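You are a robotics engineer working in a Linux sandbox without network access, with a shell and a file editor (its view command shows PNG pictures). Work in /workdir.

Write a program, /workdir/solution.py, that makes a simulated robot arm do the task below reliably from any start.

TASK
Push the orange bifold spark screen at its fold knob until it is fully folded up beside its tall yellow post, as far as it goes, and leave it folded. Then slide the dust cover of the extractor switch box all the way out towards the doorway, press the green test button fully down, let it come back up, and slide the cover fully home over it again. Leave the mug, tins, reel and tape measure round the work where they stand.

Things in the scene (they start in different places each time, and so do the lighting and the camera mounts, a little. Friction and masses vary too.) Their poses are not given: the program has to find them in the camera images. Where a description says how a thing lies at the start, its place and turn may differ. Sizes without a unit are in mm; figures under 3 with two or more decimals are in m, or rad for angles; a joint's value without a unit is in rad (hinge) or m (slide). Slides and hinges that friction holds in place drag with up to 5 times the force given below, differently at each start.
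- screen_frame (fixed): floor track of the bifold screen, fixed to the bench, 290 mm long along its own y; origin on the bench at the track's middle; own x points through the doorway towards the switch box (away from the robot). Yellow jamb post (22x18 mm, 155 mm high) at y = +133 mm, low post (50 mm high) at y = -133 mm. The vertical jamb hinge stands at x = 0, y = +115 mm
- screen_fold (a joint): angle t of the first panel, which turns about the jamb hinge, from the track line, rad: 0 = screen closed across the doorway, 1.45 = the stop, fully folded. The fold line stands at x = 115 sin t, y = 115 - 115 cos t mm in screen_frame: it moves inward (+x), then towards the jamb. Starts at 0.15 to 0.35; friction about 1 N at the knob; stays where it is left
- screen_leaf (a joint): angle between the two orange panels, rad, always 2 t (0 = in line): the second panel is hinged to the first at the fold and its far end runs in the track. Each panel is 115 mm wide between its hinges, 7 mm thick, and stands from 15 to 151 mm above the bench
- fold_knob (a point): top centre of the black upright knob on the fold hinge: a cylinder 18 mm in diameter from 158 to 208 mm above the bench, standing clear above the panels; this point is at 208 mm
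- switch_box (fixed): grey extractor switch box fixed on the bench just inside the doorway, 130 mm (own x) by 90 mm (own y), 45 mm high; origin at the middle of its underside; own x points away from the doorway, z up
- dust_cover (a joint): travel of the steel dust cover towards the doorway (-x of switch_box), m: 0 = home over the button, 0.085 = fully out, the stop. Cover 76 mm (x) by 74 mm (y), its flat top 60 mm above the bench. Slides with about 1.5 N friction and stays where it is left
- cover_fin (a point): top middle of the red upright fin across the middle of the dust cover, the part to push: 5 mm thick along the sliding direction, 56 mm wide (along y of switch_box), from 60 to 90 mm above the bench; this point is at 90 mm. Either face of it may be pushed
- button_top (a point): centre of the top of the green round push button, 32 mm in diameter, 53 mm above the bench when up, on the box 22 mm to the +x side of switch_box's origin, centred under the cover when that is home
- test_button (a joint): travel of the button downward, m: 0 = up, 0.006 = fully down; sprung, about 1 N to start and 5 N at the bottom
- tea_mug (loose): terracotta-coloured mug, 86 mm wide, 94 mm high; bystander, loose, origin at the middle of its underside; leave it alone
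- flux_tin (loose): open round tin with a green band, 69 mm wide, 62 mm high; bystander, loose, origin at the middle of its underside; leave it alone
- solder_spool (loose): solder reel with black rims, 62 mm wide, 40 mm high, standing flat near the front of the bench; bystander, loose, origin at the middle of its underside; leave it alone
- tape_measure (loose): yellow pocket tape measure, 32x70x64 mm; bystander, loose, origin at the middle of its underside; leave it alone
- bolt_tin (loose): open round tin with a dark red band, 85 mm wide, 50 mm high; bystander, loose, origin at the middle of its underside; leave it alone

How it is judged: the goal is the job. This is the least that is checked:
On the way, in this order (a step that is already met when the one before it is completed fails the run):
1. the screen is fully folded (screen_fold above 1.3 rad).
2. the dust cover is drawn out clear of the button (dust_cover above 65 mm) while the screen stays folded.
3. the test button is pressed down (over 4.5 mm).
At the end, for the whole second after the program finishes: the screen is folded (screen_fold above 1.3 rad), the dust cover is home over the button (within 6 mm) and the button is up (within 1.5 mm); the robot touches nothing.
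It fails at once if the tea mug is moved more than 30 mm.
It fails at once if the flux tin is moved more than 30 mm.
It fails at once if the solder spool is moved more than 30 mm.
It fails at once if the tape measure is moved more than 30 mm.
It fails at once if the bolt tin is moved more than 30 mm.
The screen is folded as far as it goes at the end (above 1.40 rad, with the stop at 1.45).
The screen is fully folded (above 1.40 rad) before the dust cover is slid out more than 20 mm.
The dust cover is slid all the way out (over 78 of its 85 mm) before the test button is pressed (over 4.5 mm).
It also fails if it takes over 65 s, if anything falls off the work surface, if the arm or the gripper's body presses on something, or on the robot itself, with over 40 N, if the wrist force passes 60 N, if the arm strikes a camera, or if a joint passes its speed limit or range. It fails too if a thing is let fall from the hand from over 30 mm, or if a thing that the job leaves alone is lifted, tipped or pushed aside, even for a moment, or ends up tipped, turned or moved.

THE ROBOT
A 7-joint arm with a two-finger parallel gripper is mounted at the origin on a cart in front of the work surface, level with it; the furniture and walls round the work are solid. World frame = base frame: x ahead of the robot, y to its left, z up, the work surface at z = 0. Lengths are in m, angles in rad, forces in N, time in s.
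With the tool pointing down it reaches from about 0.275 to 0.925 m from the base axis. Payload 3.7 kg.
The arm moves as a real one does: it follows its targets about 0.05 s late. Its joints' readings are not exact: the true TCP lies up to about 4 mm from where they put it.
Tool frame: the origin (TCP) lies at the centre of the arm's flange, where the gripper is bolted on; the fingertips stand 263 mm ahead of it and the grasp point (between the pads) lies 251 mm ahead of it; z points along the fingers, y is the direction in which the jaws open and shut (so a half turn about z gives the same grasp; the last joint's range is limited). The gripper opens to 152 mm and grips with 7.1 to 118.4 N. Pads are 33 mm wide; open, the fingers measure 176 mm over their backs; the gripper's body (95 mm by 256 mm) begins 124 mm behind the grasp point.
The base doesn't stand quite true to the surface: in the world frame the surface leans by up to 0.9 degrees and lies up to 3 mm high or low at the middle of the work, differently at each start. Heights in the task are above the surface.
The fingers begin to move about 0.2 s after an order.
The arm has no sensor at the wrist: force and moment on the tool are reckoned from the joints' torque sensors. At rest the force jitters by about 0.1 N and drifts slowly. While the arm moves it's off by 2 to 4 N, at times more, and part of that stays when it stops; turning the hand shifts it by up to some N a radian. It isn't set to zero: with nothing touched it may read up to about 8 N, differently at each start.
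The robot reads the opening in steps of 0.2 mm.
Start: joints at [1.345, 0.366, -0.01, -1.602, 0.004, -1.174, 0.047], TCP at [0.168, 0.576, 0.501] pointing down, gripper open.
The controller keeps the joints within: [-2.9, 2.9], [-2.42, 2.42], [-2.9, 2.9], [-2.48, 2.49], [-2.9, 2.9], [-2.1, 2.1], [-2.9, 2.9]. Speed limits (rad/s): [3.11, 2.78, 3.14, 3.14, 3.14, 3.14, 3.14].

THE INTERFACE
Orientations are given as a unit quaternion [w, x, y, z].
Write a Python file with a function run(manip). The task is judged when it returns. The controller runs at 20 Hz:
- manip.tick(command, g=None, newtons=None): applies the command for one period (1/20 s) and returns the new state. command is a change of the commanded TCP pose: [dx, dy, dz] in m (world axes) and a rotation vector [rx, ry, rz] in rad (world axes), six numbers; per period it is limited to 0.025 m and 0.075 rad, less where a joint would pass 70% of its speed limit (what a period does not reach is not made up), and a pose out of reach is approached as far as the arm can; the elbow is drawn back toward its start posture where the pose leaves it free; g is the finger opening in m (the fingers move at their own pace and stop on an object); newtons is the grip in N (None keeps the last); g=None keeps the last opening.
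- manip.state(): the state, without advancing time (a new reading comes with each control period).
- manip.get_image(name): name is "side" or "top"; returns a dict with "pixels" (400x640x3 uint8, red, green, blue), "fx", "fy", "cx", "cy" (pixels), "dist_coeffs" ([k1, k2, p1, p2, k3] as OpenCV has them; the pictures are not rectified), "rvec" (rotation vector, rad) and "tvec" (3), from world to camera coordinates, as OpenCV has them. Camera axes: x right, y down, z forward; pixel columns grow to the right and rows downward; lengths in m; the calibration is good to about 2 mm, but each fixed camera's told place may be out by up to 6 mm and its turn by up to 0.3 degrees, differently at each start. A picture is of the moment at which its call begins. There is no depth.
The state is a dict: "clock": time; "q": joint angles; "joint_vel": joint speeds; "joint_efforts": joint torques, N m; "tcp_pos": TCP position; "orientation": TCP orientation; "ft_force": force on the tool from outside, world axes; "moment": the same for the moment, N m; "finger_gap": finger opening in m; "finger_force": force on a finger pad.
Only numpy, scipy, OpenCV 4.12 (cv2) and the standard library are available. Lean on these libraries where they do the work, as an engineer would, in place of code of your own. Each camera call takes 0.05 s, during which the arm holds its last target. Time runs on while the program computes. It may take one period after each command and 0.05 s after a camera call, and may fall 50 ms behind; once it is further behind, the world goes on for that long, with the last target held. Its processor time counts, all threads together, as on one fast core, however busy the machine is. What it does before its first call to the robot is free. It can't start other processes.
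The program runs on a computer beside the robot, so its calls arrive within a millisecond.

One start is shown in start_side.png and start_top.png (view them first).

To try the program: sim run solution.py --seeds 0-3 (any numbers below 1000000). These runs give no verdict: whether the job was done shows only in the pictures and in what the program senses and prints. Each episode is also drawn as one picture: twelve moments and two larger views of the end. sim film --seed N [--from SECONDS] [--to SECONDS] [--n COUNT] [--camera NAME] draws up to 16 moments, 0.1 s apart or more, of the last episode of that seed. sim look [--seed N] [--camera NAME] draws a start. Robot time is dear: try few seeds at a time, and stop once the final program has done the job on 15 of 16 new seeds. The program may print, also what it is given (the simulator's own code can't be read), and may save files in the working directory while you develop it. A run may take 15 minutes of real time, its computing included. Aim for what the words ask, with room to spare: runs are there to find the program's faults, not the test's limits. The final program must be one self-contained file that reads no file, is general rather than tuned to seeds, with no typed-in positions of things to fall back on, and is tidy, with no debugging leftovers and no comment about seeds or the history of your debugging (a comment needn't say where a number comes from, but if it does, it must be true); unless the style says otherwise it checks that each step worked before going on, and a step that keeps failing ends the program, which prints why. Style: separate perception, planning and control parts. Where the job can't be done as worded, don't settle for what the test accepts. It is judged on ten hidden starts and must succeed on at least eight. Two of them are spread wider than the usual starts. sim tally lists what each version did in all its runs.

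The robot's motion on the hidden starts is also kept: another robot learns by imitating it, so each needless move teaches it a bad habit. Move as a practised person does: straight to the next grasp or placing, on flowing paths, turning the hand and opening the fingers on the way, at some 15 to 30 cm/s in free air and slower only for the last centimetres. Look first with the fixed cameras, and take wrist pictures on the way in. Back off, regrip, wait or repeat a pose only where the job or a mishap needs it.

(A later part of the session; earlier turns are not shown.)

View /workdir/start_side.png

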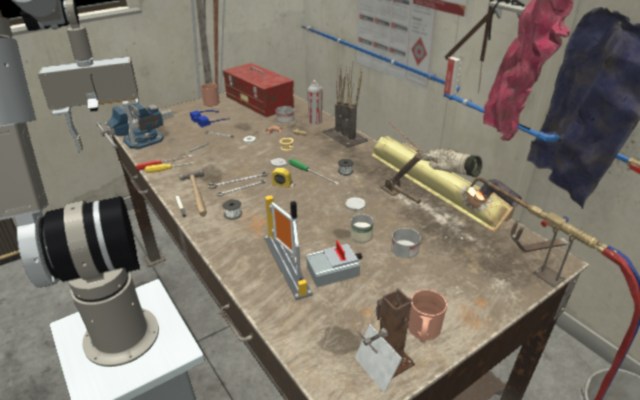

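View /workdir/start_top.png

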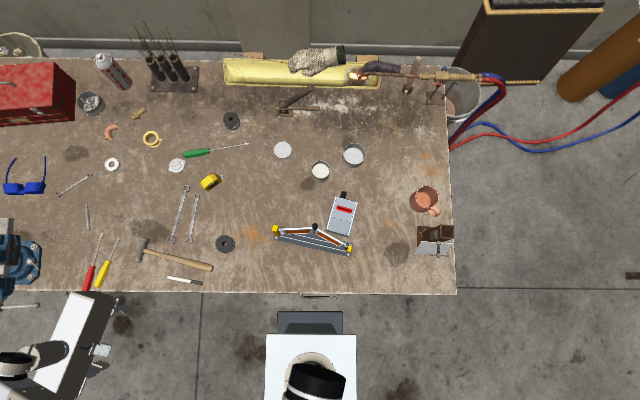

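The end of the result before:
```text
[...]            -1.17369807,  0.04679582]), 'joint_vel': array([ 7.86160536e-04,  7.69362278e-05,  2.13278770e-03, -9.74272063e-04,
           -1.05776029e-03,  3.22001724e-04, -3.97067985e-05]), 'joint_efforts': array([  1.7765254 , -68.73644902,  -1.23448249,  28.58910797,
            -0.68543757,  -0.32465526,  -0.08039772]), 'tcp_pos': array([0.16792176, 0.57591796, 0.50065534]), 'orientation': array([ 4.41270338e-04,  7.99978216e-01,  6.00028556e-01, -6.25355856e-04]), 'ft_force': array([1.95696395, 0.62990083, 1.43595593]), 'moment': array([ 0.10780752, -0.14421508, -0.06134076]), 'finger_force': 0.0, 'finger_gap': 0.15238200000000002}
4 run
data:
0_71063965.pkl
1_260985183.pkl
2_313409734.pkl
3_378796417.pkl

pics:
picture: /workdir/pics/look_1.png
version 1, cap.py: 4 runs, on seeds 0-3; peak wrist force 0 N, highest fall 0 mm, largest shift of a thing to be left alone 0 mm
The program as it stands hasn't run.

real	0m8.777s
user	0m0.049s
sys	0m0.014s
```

```bash
cd /workdir; cat > cap.py <<'E'
import numpy as np, pickle, time, os
def run(manip):
    d={n:manip.get_image(n) for n in ("side","top")}
    d['top2']=manip.get_image("top")
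    d['state']=manip.state()
    k='%d'%(abs(d['top']['tvec'][1])*1e6)
    pickle.dump(d,open('data/%s.pkl'%k,'wb'))
    print('KEY',k)
E
cd data; mv 1_* s0.pkl; mv 3_* s1.pkl; mv 0_* s2.pkl; mv 2_* s3.pkl; cd ..
sim run cap.py --seeds 4-15 | awk '/^seed/{s=$2; sub(":","",s)} /KEY/{print "mv data/"$2".pkl data/s"s".pkl"}' | sh; ls data
cat > crop.py <<'E'
import pickle,cv2,numpy as np
def crop(d,c,P,w,s):
    c=d[c];K=np.array([[c['fx'],0,c['cx']],[0,c['fy'],c['cy']],[0,0,1]])
    u=cv2.projectPoints(np.array([P]),c['rvec'],c['tvec'],K,c['dist_coeffs'])[0].ravel().astype(int)
    im=cv2.copyMakeBorder(c['pixels'],200,200,200,200,0)
    return cv2.resize(im[200+u[1]-w:200+u[1]+w,200+u[0]-w:200+u[0]+w,::-1],None,fx=s,fy=s,interpolation=cv2.INTER_CUBIC)
D=[pickle.load(open(f'data/s{i}.pkl','rb')) for i in range(16)]
for c in('top','side'):
    ims=[crop(d,c,[.55,0,.03],100,2) for d in D]
    cv2.imwrite(f'all_{c}.png',np.vstack([np.hstack(ims[i:i+4]) for i in range(0,16,4)]))
cv2.imwrite('z.png',np.hstack([crop(D[0],c,[.52,0,.05],65,7) for c in('top','side')]))
E
python3 crop.py
```

View /workdir/all_top.png

View /workdir/all_side.png

View /workdir/z.png

```text
s0.pkl
s1.pkl
s10.pkl
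s11.pkl
s12.pkl
s13.pkl
s14.pkl
s15.pkl
s2.pkl
s3.pkl
s4.pkl
s5.pkl
s6.pkl
s7.pkl
s8.pkl
s9.pkl
```

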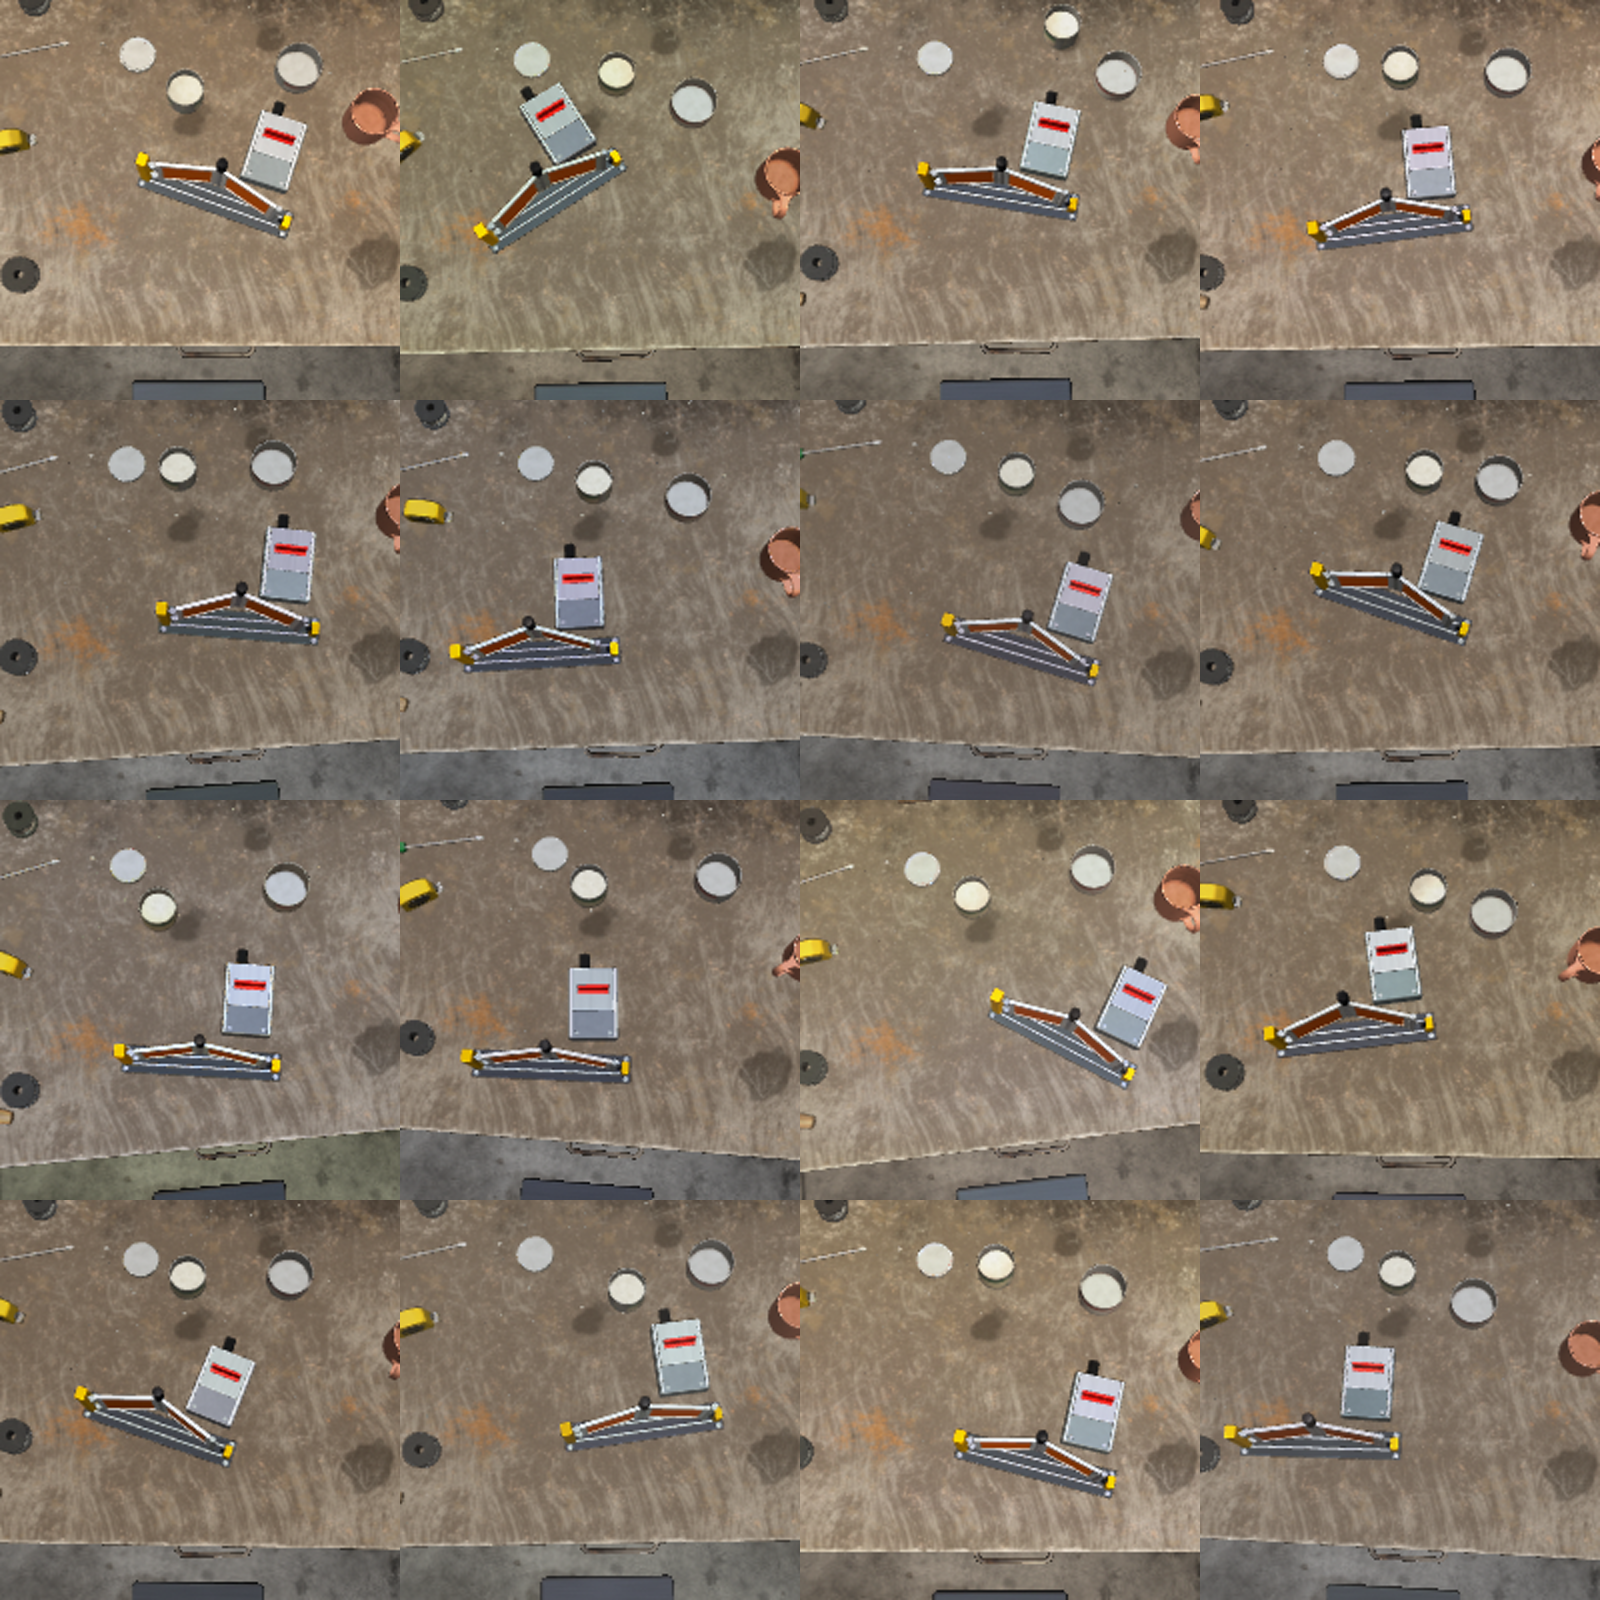

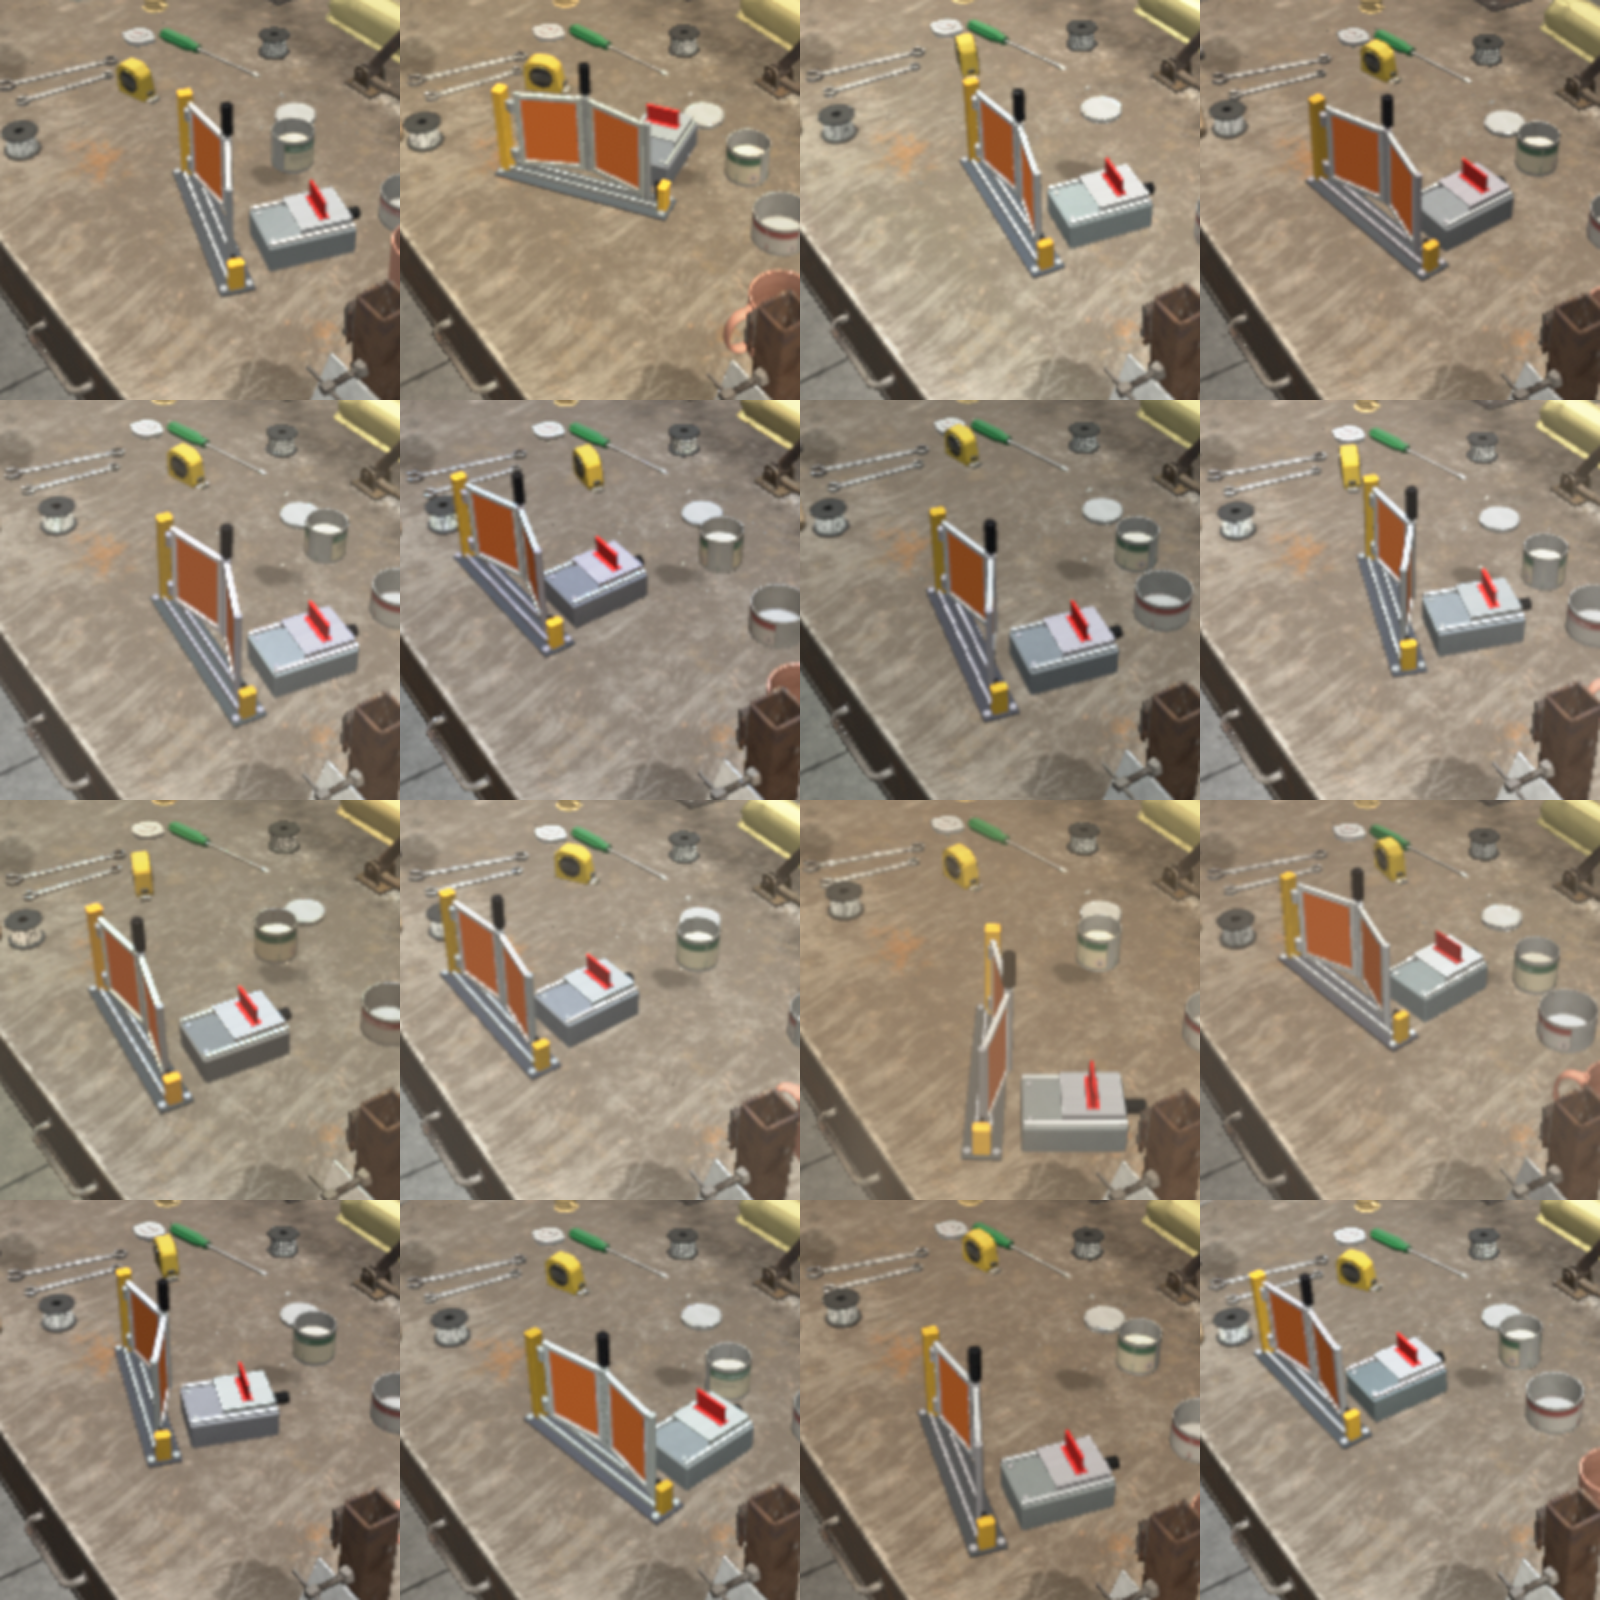

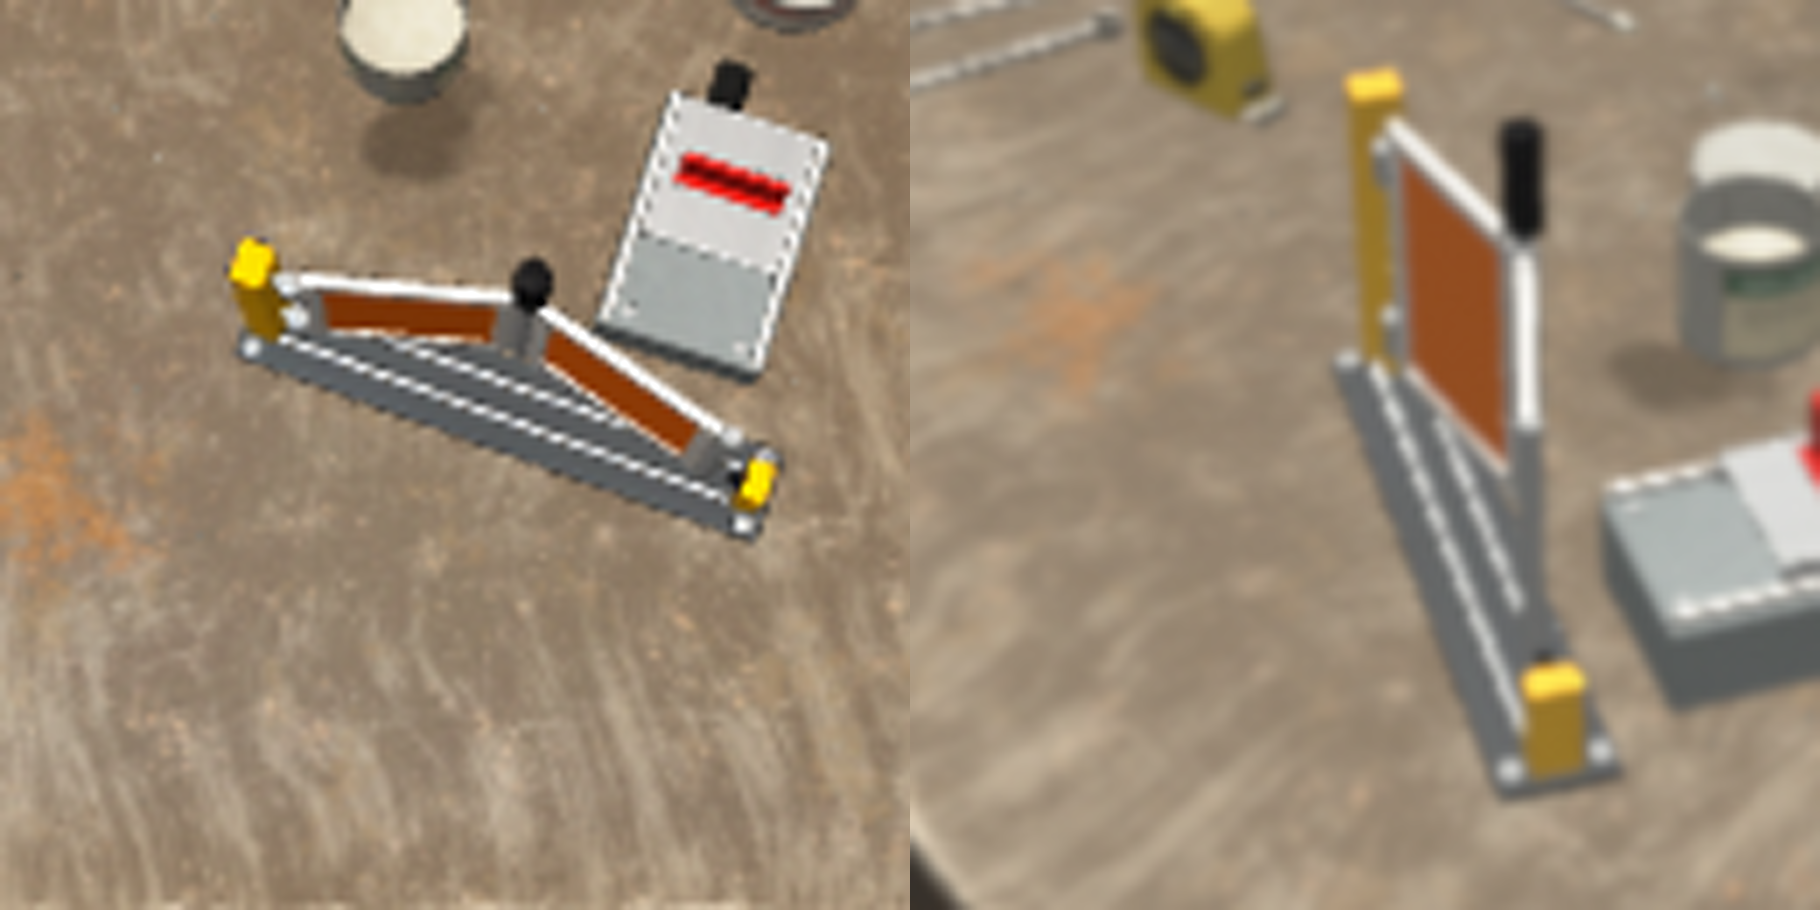

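```bash
cd /workdir; cat > t.py <<'E'
import pickle,cv2,numpy as np
D=[pickle.load(open(f'data/s{i}.pkl','rb')) for i in range(16)]
rows=[]
for i in (1,10,12):
  r=[]
  for c in('top','side'):
    im=D[i][c]['pixels'];f=im.astype(np.float32)
    R,G,B=f[...,0],f[...,1],f[...,2]
    y=np.clip((np.minimum(R,G)-B)*1.2,0,255)*(G>0.6*R); rd=np.clip((R-np.maximum(G,B))/(R+20)*255,0,255)*((G-B)<0.15*(R-B))
    r.append(np.dstack([y*0,y,np.maximum(y,rd)]).astype(np.uint8))
  rows.append(np.hstack(r))
cv2.imwrite('z.png',np.vstack(rows))
d=D[0]
cv2.imwrite('z2.png',np.hstack([cv2.resize(d['side']['pixels'][0:200,0:160,::-1],None,fx=5,fy=5,interpolation=cv2.INTER_CUBIC)]))
for c in('top','side'):
  R=cv2.Rodrigues(d[c]['rvec'])[0];print(c,-R.T@d[c]['tvec'])
print(np.std(d['top']['pixels'].astype(float)-d['top2']['pixels']))
E
python3 t.py
```

View /workdir/z.png

View /workdir/z2.png

```text
top [0.35073369 0.00316072 1.42845094]
side [-0.01490603 -0.89970402  0.88447623]
0.6778388500716047
```

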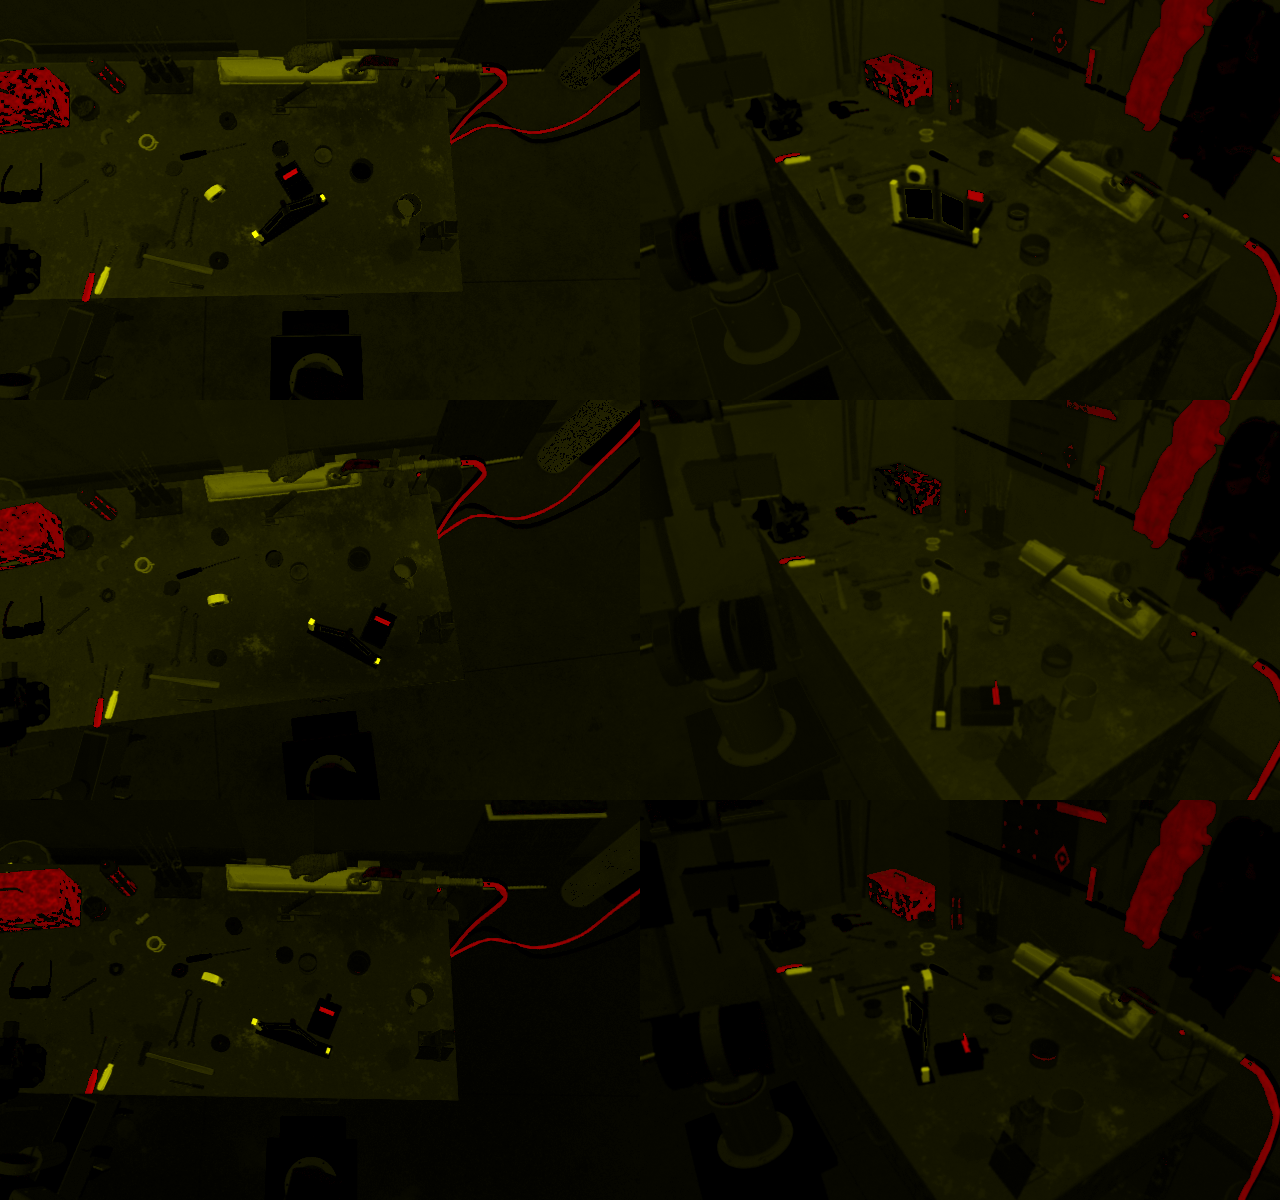

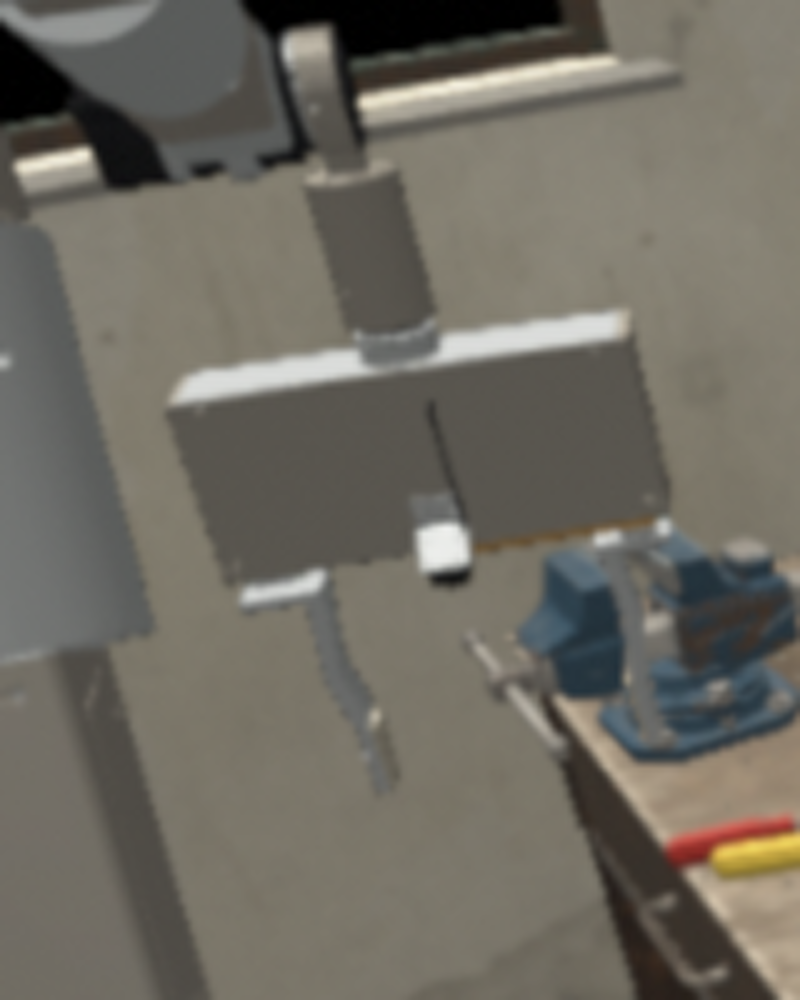

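```bash
cd /workdir; cat > p1.py <<'E'
"""Fold the spark screen, open the dust cover, press the test button, close the cover.

The two fixed cameras locate the screen and the switch box.  The shut fingers then
serve as one pusher; every stroke ends on the force of its mechanical stop, and each
stop that is felt corrects the camera estimate for the strokes that follow.
"""
from dataclasses import dataclass

import cv2
import numpy as np
from scipy.interpolate import BSpline
from scipy.optimize import least_squares
from scipy.spatial.transform import Rotation

# Screen, in its own frame (m, rad).
POST_Y = 0.133
TALL_POST_Z = 0.155
LOW_POST_Z = 0.050
PANEL = 0.115
FOLD_STOP = 1.45
KNOB_RADIUS = 0.009
KNOB_MID_Z = 0.183
KNOB_TOP_Z = 0.208

# Switch box.
FIN_HALF_THICKNESS = 0.0025
FIN_HALF_WIDTH = 0.028
FIN_MID_Z = 0.075
FIN_TOP_Z = 0.090
COVER_TRAVEL = 0.085
BUTTON_UP_Z = 0.053
BUTTON_TRAVEL = 0.006

# Robot.
PERIOD = 0.05
TIP_LENGTH = 0.263
FINGER_THICKNESS = 0.012


class TaskError(Exception):
    """A step that could not be completed."""


def heading(angle):
    """Horizontal unit vector at the given angle from world x."""
    return np.array([np.cos(angle), np.sin(angle), 0.0])


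def at_height(point, z):
    return np.array([point[0], point[1], z])


# ------------------------------------------------------------------ perception

@dataclass
class Screen:
    origin: np.ndarray
    yaw: float
    fold: float

    def point(self, x, y, z):
        return at_height(self.origin + x * heading(self.yaw)
                         + y * heading(self.yaw + np.pi / 2), z)

    def knob(self, fold, z=KNOB_MID_Z):
        return self.point(PANEL * np.sin(fold), PANEL * (1 - np.cos(fold)), z)

    def post_tops(self):
        return self.point(0, POST_Y, TALL_POST_Z), self.point(0, -POST_Y, LOW_POST_Z)


@dataclass
class Box:
    """The switch box, measured from the middle of the fin when the cover is home."""
    origin: np.ndarray
    yaw: float

    def point(self, x, z):
        return at_height(self.origin + x * heading(self.yaw), z)


class View:
    """One calibrated picture and its colour maps."""

    def __init__(self, image):
        self.matrix = np.array([[image["fx"], 0, image["cx"]],
                                [0, image["fy"], image["cy"]], [0, 0, 1.0]])
        self.distortion = np.asarray(image["dist_coeffs"], float)
        self.rvec = np.asarray(image["rvec"], float)
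        self.tvec = np.asarray(image["tvec"], float)
        self.rotation = cv2.Rodrigues(self.rvec)[0]
        self.centre = -self.rotation.T @ self.tvec
        r, g, b = cv2.split(image["pixels"].astype(np.float32))
        self.yellow = np.minimum(r, 1.25 * g) - b - 2 * np.maximum(r - 1.4 * g, 0)
        self.red = (r - g - 2 * np.abs(g - b)) / (r + 20)
        self.green = (g - np.maximum(r, b)) / (g + 20)
        self.dark = -np.maximum(r, np.maximum(g, b))

    def project(self, points):
        points = np.asarray(points, float)
        pixels = cv2.projectPoints(points.reshape(-1, 3), self.rvec, self.tvec,
                                   self.matrix, self.distortion)[0]
        return pixels.reshape(points.shape[:-1] + (2,))

    def locate(self, pixels, z):
        """Points at height z that are seen at the given pixels."""
        pixels = np.asarray(pixels, float)
        flat = cv2.undistortPoints(pixels.reshape(-1, 1, 2), self.matrix, self.distortion)
        rays = cv2.convertPointsToHomogeneous(flat)[:, 0] @ self.rotation
        points = self.centre + rays * (z - self.centre[2]) / rays[:, 2:]
        return points.reshape(pixels.shape[:-1] + (3,))

    def sample(self, colour, points):
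        """A colour map's values at world points."""
        pixels = self.project(points).astype(np.float32)
        return cv2.remap(colour, pixels.reshape(1, -1, 2), None,
                         cv2.INTER_LINEAR).reshape(pixels.shape[:-1])


def blob_centres(mask, min_area, max_area):
    _, _, stats, centres = cv2.connectedComponentsWithStats(mask.astype(np.uint8))
    areas = stats[1:, cv2.CC_STAT_AREA]
    return centres[1:][(areas >= min_area) & (areas <= max_area)]


def blob_near(colour, pixel, reach, level, contrast):
    """Weighted pixels of the blob that peaks within `reach` of `pixel`, or None.

    The blob's edge lies at `level` of the way from its surroundings to its peak,
    and the peak must stand out by `contrast`.
    """
    half = 18
    corner = np.round(pixel).astype(int) - half
    size = 2 * half + 1
    patch = cv2.getRectSubPix(colour, (size, size), tuple((corner + half).astype(float)))
    grid = np.dstack(np.meshgrid(np.arange(size), np.arange(size))) + corner
    near = np.linalg.norm(grid - pixel, axis=2) <= reach
    smooth = np.where(near, cv2.blur(patch, (2, 2)), -np.inf)
    peak = np.unravel_index(smooth.argmax(), smooth.shape)
    ground = np.median(patch)
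    if smooth[peak] - ground < contrast:
        return None
    strength = (patch - ground) / (smooth[peak] - ground)
    weight = np.clip((strength - level) / 0.2 + 0.5, 0, 1)
    labels = cv2.connectedComponents((weight > 0).astype(np.uint8))[1]
    inside = (labels == labels[peak]) & (weight > 0)
    return (grid[inside].astype(float), weight[inside]) if inside.any() else None


def blob_centre(blob):
    return None if blob is None else np.average(blob[0], axis=0, weights=blob[1])


def see_post(view, point):
    return blob_centre(blob_near(view.yellow, view.project(point), 5, 0.78, 35))


def see_knob(view, point):
    return blob_centre(blob_near(view.dark, view.project(point), 5, 0.7, 25))


def see_fin(view, point):
    return blob_near(view.red, view.project(point), 7, 0.6, 0.25)


def rough_layout(top):
    """Screen and box from the top picture: two posts a track apart, a fin behind them."""
    posts = blob_centres(top.yellow > 125, 8, 160)
    fins = blob_centres(top.red > 0.35, 25, 250)
    if len(posts) < 2 or len(fins) == 0:
        raise TaskError("the yellow posts and the red fin are not in the top picture")
    folds = np.linspace(0.05, 0.6, 56)
    layouts = []
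    for tall in top.locate(posts, TALL_POST_Z):
        for low in top.locate(posts, LOW_POST_Z):
            span = (tall - low)[:2]
            mismatch = abs(np.linalg.norm(span) - 2 * POST_Y)
            screen = Screen((tall + low) / 2, np.arctan2(-span[0], span[1]), 0.0)
            if mismatch > 0.025 or screen.origin[:2] @ heading(screen.yaw)[:2] < 0:
                continue
            for fin in top.locate(fins, FIN_MID_Z):
                inward = (fin - screen.origin) @ heading(screen.yaw)
                sideways = (fin - screen.origin) @ heading(screen.yaw + np.pi / 2)
                if 0.06 < inward < 0.25 and abs(sideways) < POST_Y:
                    darkness = top.sample(top.dark, [screen.knob(t) for t in folds])
                    screen.fold = folds[cv2.blur(darkness, (1, 9)).argmax()]
                    layouts.append((mismatch - darkness.max() / 2000, screen,
                                    Box(fin, screen.yaw)))
    if not layouts:
        raise TaskError("no screen with a switch box behind it is in the top picture")
    return min(layouts, key=lambda layout: layout[0])[1:]


def fin_yaw(top, blob, rough_yaw):
    """Sliding direction: the normal of the fin's long axis."""
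    points = top.locate(blob[0], FIN_MID_Z)[:, :2]
    normal = np.linalg.eigh(np.cov(points.T, aweights=blob[1]))[1][:, 0]
    normal *= np.sign(normal @ heading(rough_yaw)[:2])
    return np.arctan2(normal[1], normal[0])


def landmarks(screen, box):
    return np.array([*screen.post_tops(), screen.knob(screen.fold), box.point(0, FIN_MID_Z)])


def survey(top, side):
    """Fit the screen and the box to both pictures, allowing for each camera's error."""
    screen, box = rough_layout(top)
    tall, low, knob, fin = landmarks(screen, box)
    views = (top, side)
    seen = [[see_post(view, tall), see_post(view, low), see_knob(view, knob),
             blob_centre(see_fin(view, fin))] for view in views]
    if any(pixel is None for pixel in seen[0]):
        raise TaskError("the posts, the knob and the fin are not all clear in the top picture")

    def layout(p):
        return Screen(at_height(p[0:2], 0), p[2], p[3]), Box(at_height(p[4:6], 0), p[2])

    def residuals(p):
        rise, shifts = p[6], p[7:].reshape(2, 3)
        points = landmarks(*layout(p)) + [0, 0, rise]
        errors = [[rise / 0.002], shifts.ravel() / 0.004]
        for view, shift, pixels, noise in zip(views, shifts, seen, (0.4, 0.7)):
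            errors += [(expected - pixel) / noise for expected, pixel
                       in zip(view.project(points + shift), pixels) if pixel is not None]
        return np.concatenate(errors)

    guess = np.r_[screen.origin[:2], screen.yaw, screen.fold, box.origin[:2], np.zeros(7)]
    fit = least_squares(residuals, guess, loss="soft_l1", f_scale=1.5, x_scale="jac",
                        max_nfev=20)
    screen, box = layout(fit.x)
    box.yaw = fin_yaw(top, see_fin(top, fin), screen.yaw)
    survey.dbg = fit, seen
    return screen, box
E
cat > tp.py <<'E'
import pickle,cv2,numpy as np,time,glob,sys
import importlib; S=importlib.import_module(sys.argv[1])
np.set_printoptions(precision=1,suppress=True,linewidth=200)
T=[]
for i in range(16):
    d=pickle.load(open(f'data/s{i}.pkl','rb'));t0=time.process_time()
    V=[S.View(d[c]) for c in('top','side')]
    s,b=S.survey(*V);t0=time.process_time()-t0
    fit,seen=S.survey.dbg
    r=b.origin-s.origin
    print(i,'%.3f'%t0,s.origin[:2]*1e3,'yaw %.1f t %.3f'%(np.degrees(s.yaw),s.fold),'box',np.array([r@S.heading(s.yaw)*1e3,r@S.heading(s.yaw+np.pi/2)*1e3,np.degrees(b.yaw-s.yaw)]),fit.x[6:]*1e3,fit.fun[7:])
    row=[]
    for v,c,se in zip(V,('top','side'),seen):
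        u=v.project(s.point(.05,0,.08)).astype(int)-55
        im=cv2.resize(d[c]['pixels'][u[1]:u[1]+110,u[0]:u[0]+110,::-1],None,fx=3,fy=3,interpolation=cv2.INTER_CUBIC)
        for p in se:
            if p is not None: cv2.circle(im,tuple(np.round((p-u+.5)*3-.5).astype(int)),2,(255,255,0),-1)
        row.append(im)
    T.append(np.hstack(row))
T+=[T[0]*0]*2
cv2.imwrite('z.png',np.vstack([np.hstack(T[i:i+3]) for i in range(0,18,3)]))
E
python3 tp.py p1
```

View /workdir/z.png

```text
0 0.069 [552.2 -26.7] yaw -20.4 t 0.266 box [135.4 -70.9   1.7] [-0.3  3.8  0.1 -0.1 -3.8 -0.1 -1.1] [ 0.1  0.1  0.5  0.2 -1.1 -0.2  0.4  0.2  0.4  0.1  0.  -0.1  0.   0.7 -0.1 -1.2]
1 0.054 [562.1  79.5] yaw 31.5 t 0.274 box [128.7 -77.1  -0. ] [-0.9 -2.5  6.9 -1.5  2.5 -6.9 -2.2] [-0.2 -0.1  1.2  0.  -0.5  0.2  0.2 -0.3 -0.2  0.2  0.1 -1.9  0.   0.7 -0.7  0.1]
2 0.048 [562.5   0.8] yaw -11.1 t 0.201 box [132.8 -75.1  -2.7] [ 0.3  1.7 -1.1 -0.8 -1.7  1.1  1.9] [ 0.1  0.2  0.9  0.3 -1.5 -0.3  0.2 -0.   0.7  0.3  0.2 -0.3 -0.3  0.5 -0.2 -0.4]
3 0.060 [507.1  16. ] yaw 7.0 t 0.273 box [126.4 -80.1  -2.6] [-0.7 -0.1  1.5 -0.5  0.1 -1.5 -2.3] [-0.2 -0.   0.1  0.4  0.1 -0.3  0.1 -0.  -0.4 -0.7  0.8 -0.1 -0.3  0.7 -0.1 -0.2]
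4 0.062 [508.8 -67.5] yaw -8.7 t 0.326 box [132.3 -80.7  -1. ] [-0.4 -1.4  3.6 -1.   1.4 -3.6 -0.5] [ 0.1  0.3  0.2  0.1 -0.3 -0.3  0.4 -0.2  0.5 -0.5 -0.  -0.3 -0.2  1.1 -0.5 -0.3]
5 0.053 [458.4 112.3] yaw 1.0 t 0.299 box [126.8 -73.4  -1.3] [ 0.1  1.2 -0.  -1.4 -1.2  0.   1.8] [-0.2  0.1  1.1  0.1 -0.9 -0.1  0.2 -0.1  0.7  0.1  0.  -0.7 -0.3  1.1 -0.2 -0.3]
6 0.055 [468.  -41.2] yaw -13.8 t 0.353 box [133.8 -76.6   0.6] [ 0.9 -2.4 -1.2 -0.5  2.4  1.2  5. ] [-0.  -0.1 -0.2  0.1 -0.2 -0.3  0.4  0.1 -0.   0.3  0.2  0.1 -0.2  1.1 -0.2 -0.9]
7 0.053 [541.6  15.8] yaw -19.8 t 0.285 box [129.2 -70.7   1.8] [-0.   1.8 -0.6 -1.3 -1.8  0.6  1.3] [-0.  -0.1  1.1  0.8 -1.5 -0.7  0.3  0.2  0.4  0.2  0.5 -0.3 -0.8  1.3  0.1 -0.9]
8 0.053 [442.7  10.2] yaw -9.0 t 0.164 box [136.4 -79.8  -1.9] [-0.  -0.4  1.5  0.2  0.4 -1.5 -0.3] [ 0.3  0.2 -0.3  0.2 -0.4 -0.4  0.5 -0.   0.2 -0.4  0.3  0.  -0.3  1.4 -0.3 -0.9]
9 0.062 [423.7  82.6] yaw 1.6 t 0.147 box [134.6 -70.3   5.2] [-0.3  5.5 -0.3  0.3 -5.5  0.3 -1.5] [ 0.2  0.5  0.3  0.1 -0.6 -0.4  0.1  0.2  0.6 -1.   0.1 -0.1 -0.4  1.4  0.2 -0.5]
10 0.053 [ 467.8 -101.4] yaw -35.3 t 0.251 box [131.9 -82.1   4.1] [ 0.4  1.4 -0.9 -0.9 -1.4  0.9  2.6] [-0.3  0.1  0.  -0.1 -0.6  0.   1.   0.   0.4  0.3 -0.1  0.3  0.3  1.2 -0.4 -2.5]
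11 0.059 [497.   84.7] yaw 7.8 t 0.326 box [133.8 -81.8   1. ] [ 0.2 -3.4  0.4 -1.5  3.4 -0.4  2.3] [-0.2  0.2  0.2 -0.1 -0.1 -0.   0.1 -0.3 -0.1 -0.6 -0.2  0.   0.4  0.7 -0.5  0.2]
12 0.044 [497.6  78.2] yaw -18.1 t 0.305 box [129.2 -83.8  -3. ] [-0.3  1.7  0.7 -1.  -1.7 -0.7 -0.4] [-0.4  0.4  0.4  0.2 -0.2 -0.4  0.3 -0.   0.8 -0.6  0.  -0.2 -0.3  1.8 -0.3 -0.6]
13 0.059 [501.6 -74.6] yaw 7.0 t 0.179 box [133.  -83.4   0.2] [-0.3  4.8  1.6  0.6 -4.8 -1.6 -1.9] [ 0.2  0.1 -0.2  0.3 -0.3 -0.1  0.4  0.1  0.3  0.1  0.  -0.6  0.2  1.  -0.3 -0.9]
14 0.050 [439.7 -63.9] yaw -14.3 t 0.250 box [134.  -77.1   1.8] [-0.9  0.6  4.2 -0.6 -0.6 -4.2 -3.2] [-0.3  0.1 -0.2 -0.1  0.4  0.1  0.4 -0.1 -0.2 -0.7 -0.1 -0.3  0.6  1.1 -0.4 -0.5]
15 0.068 [466.2 137.1] yaw 1.2 t 0.147 box [130.4 -80.9  -2.2] [-0.7  1.1  3.7 -0.3 -1.1 -3.7 -2.9] [ 0.3  0.   1.   0.4 -1.  -0.3  0.1  0.   0.1 -0.1  0.1 -2.4 -0.3  1.5 -0.  -0.2]
```

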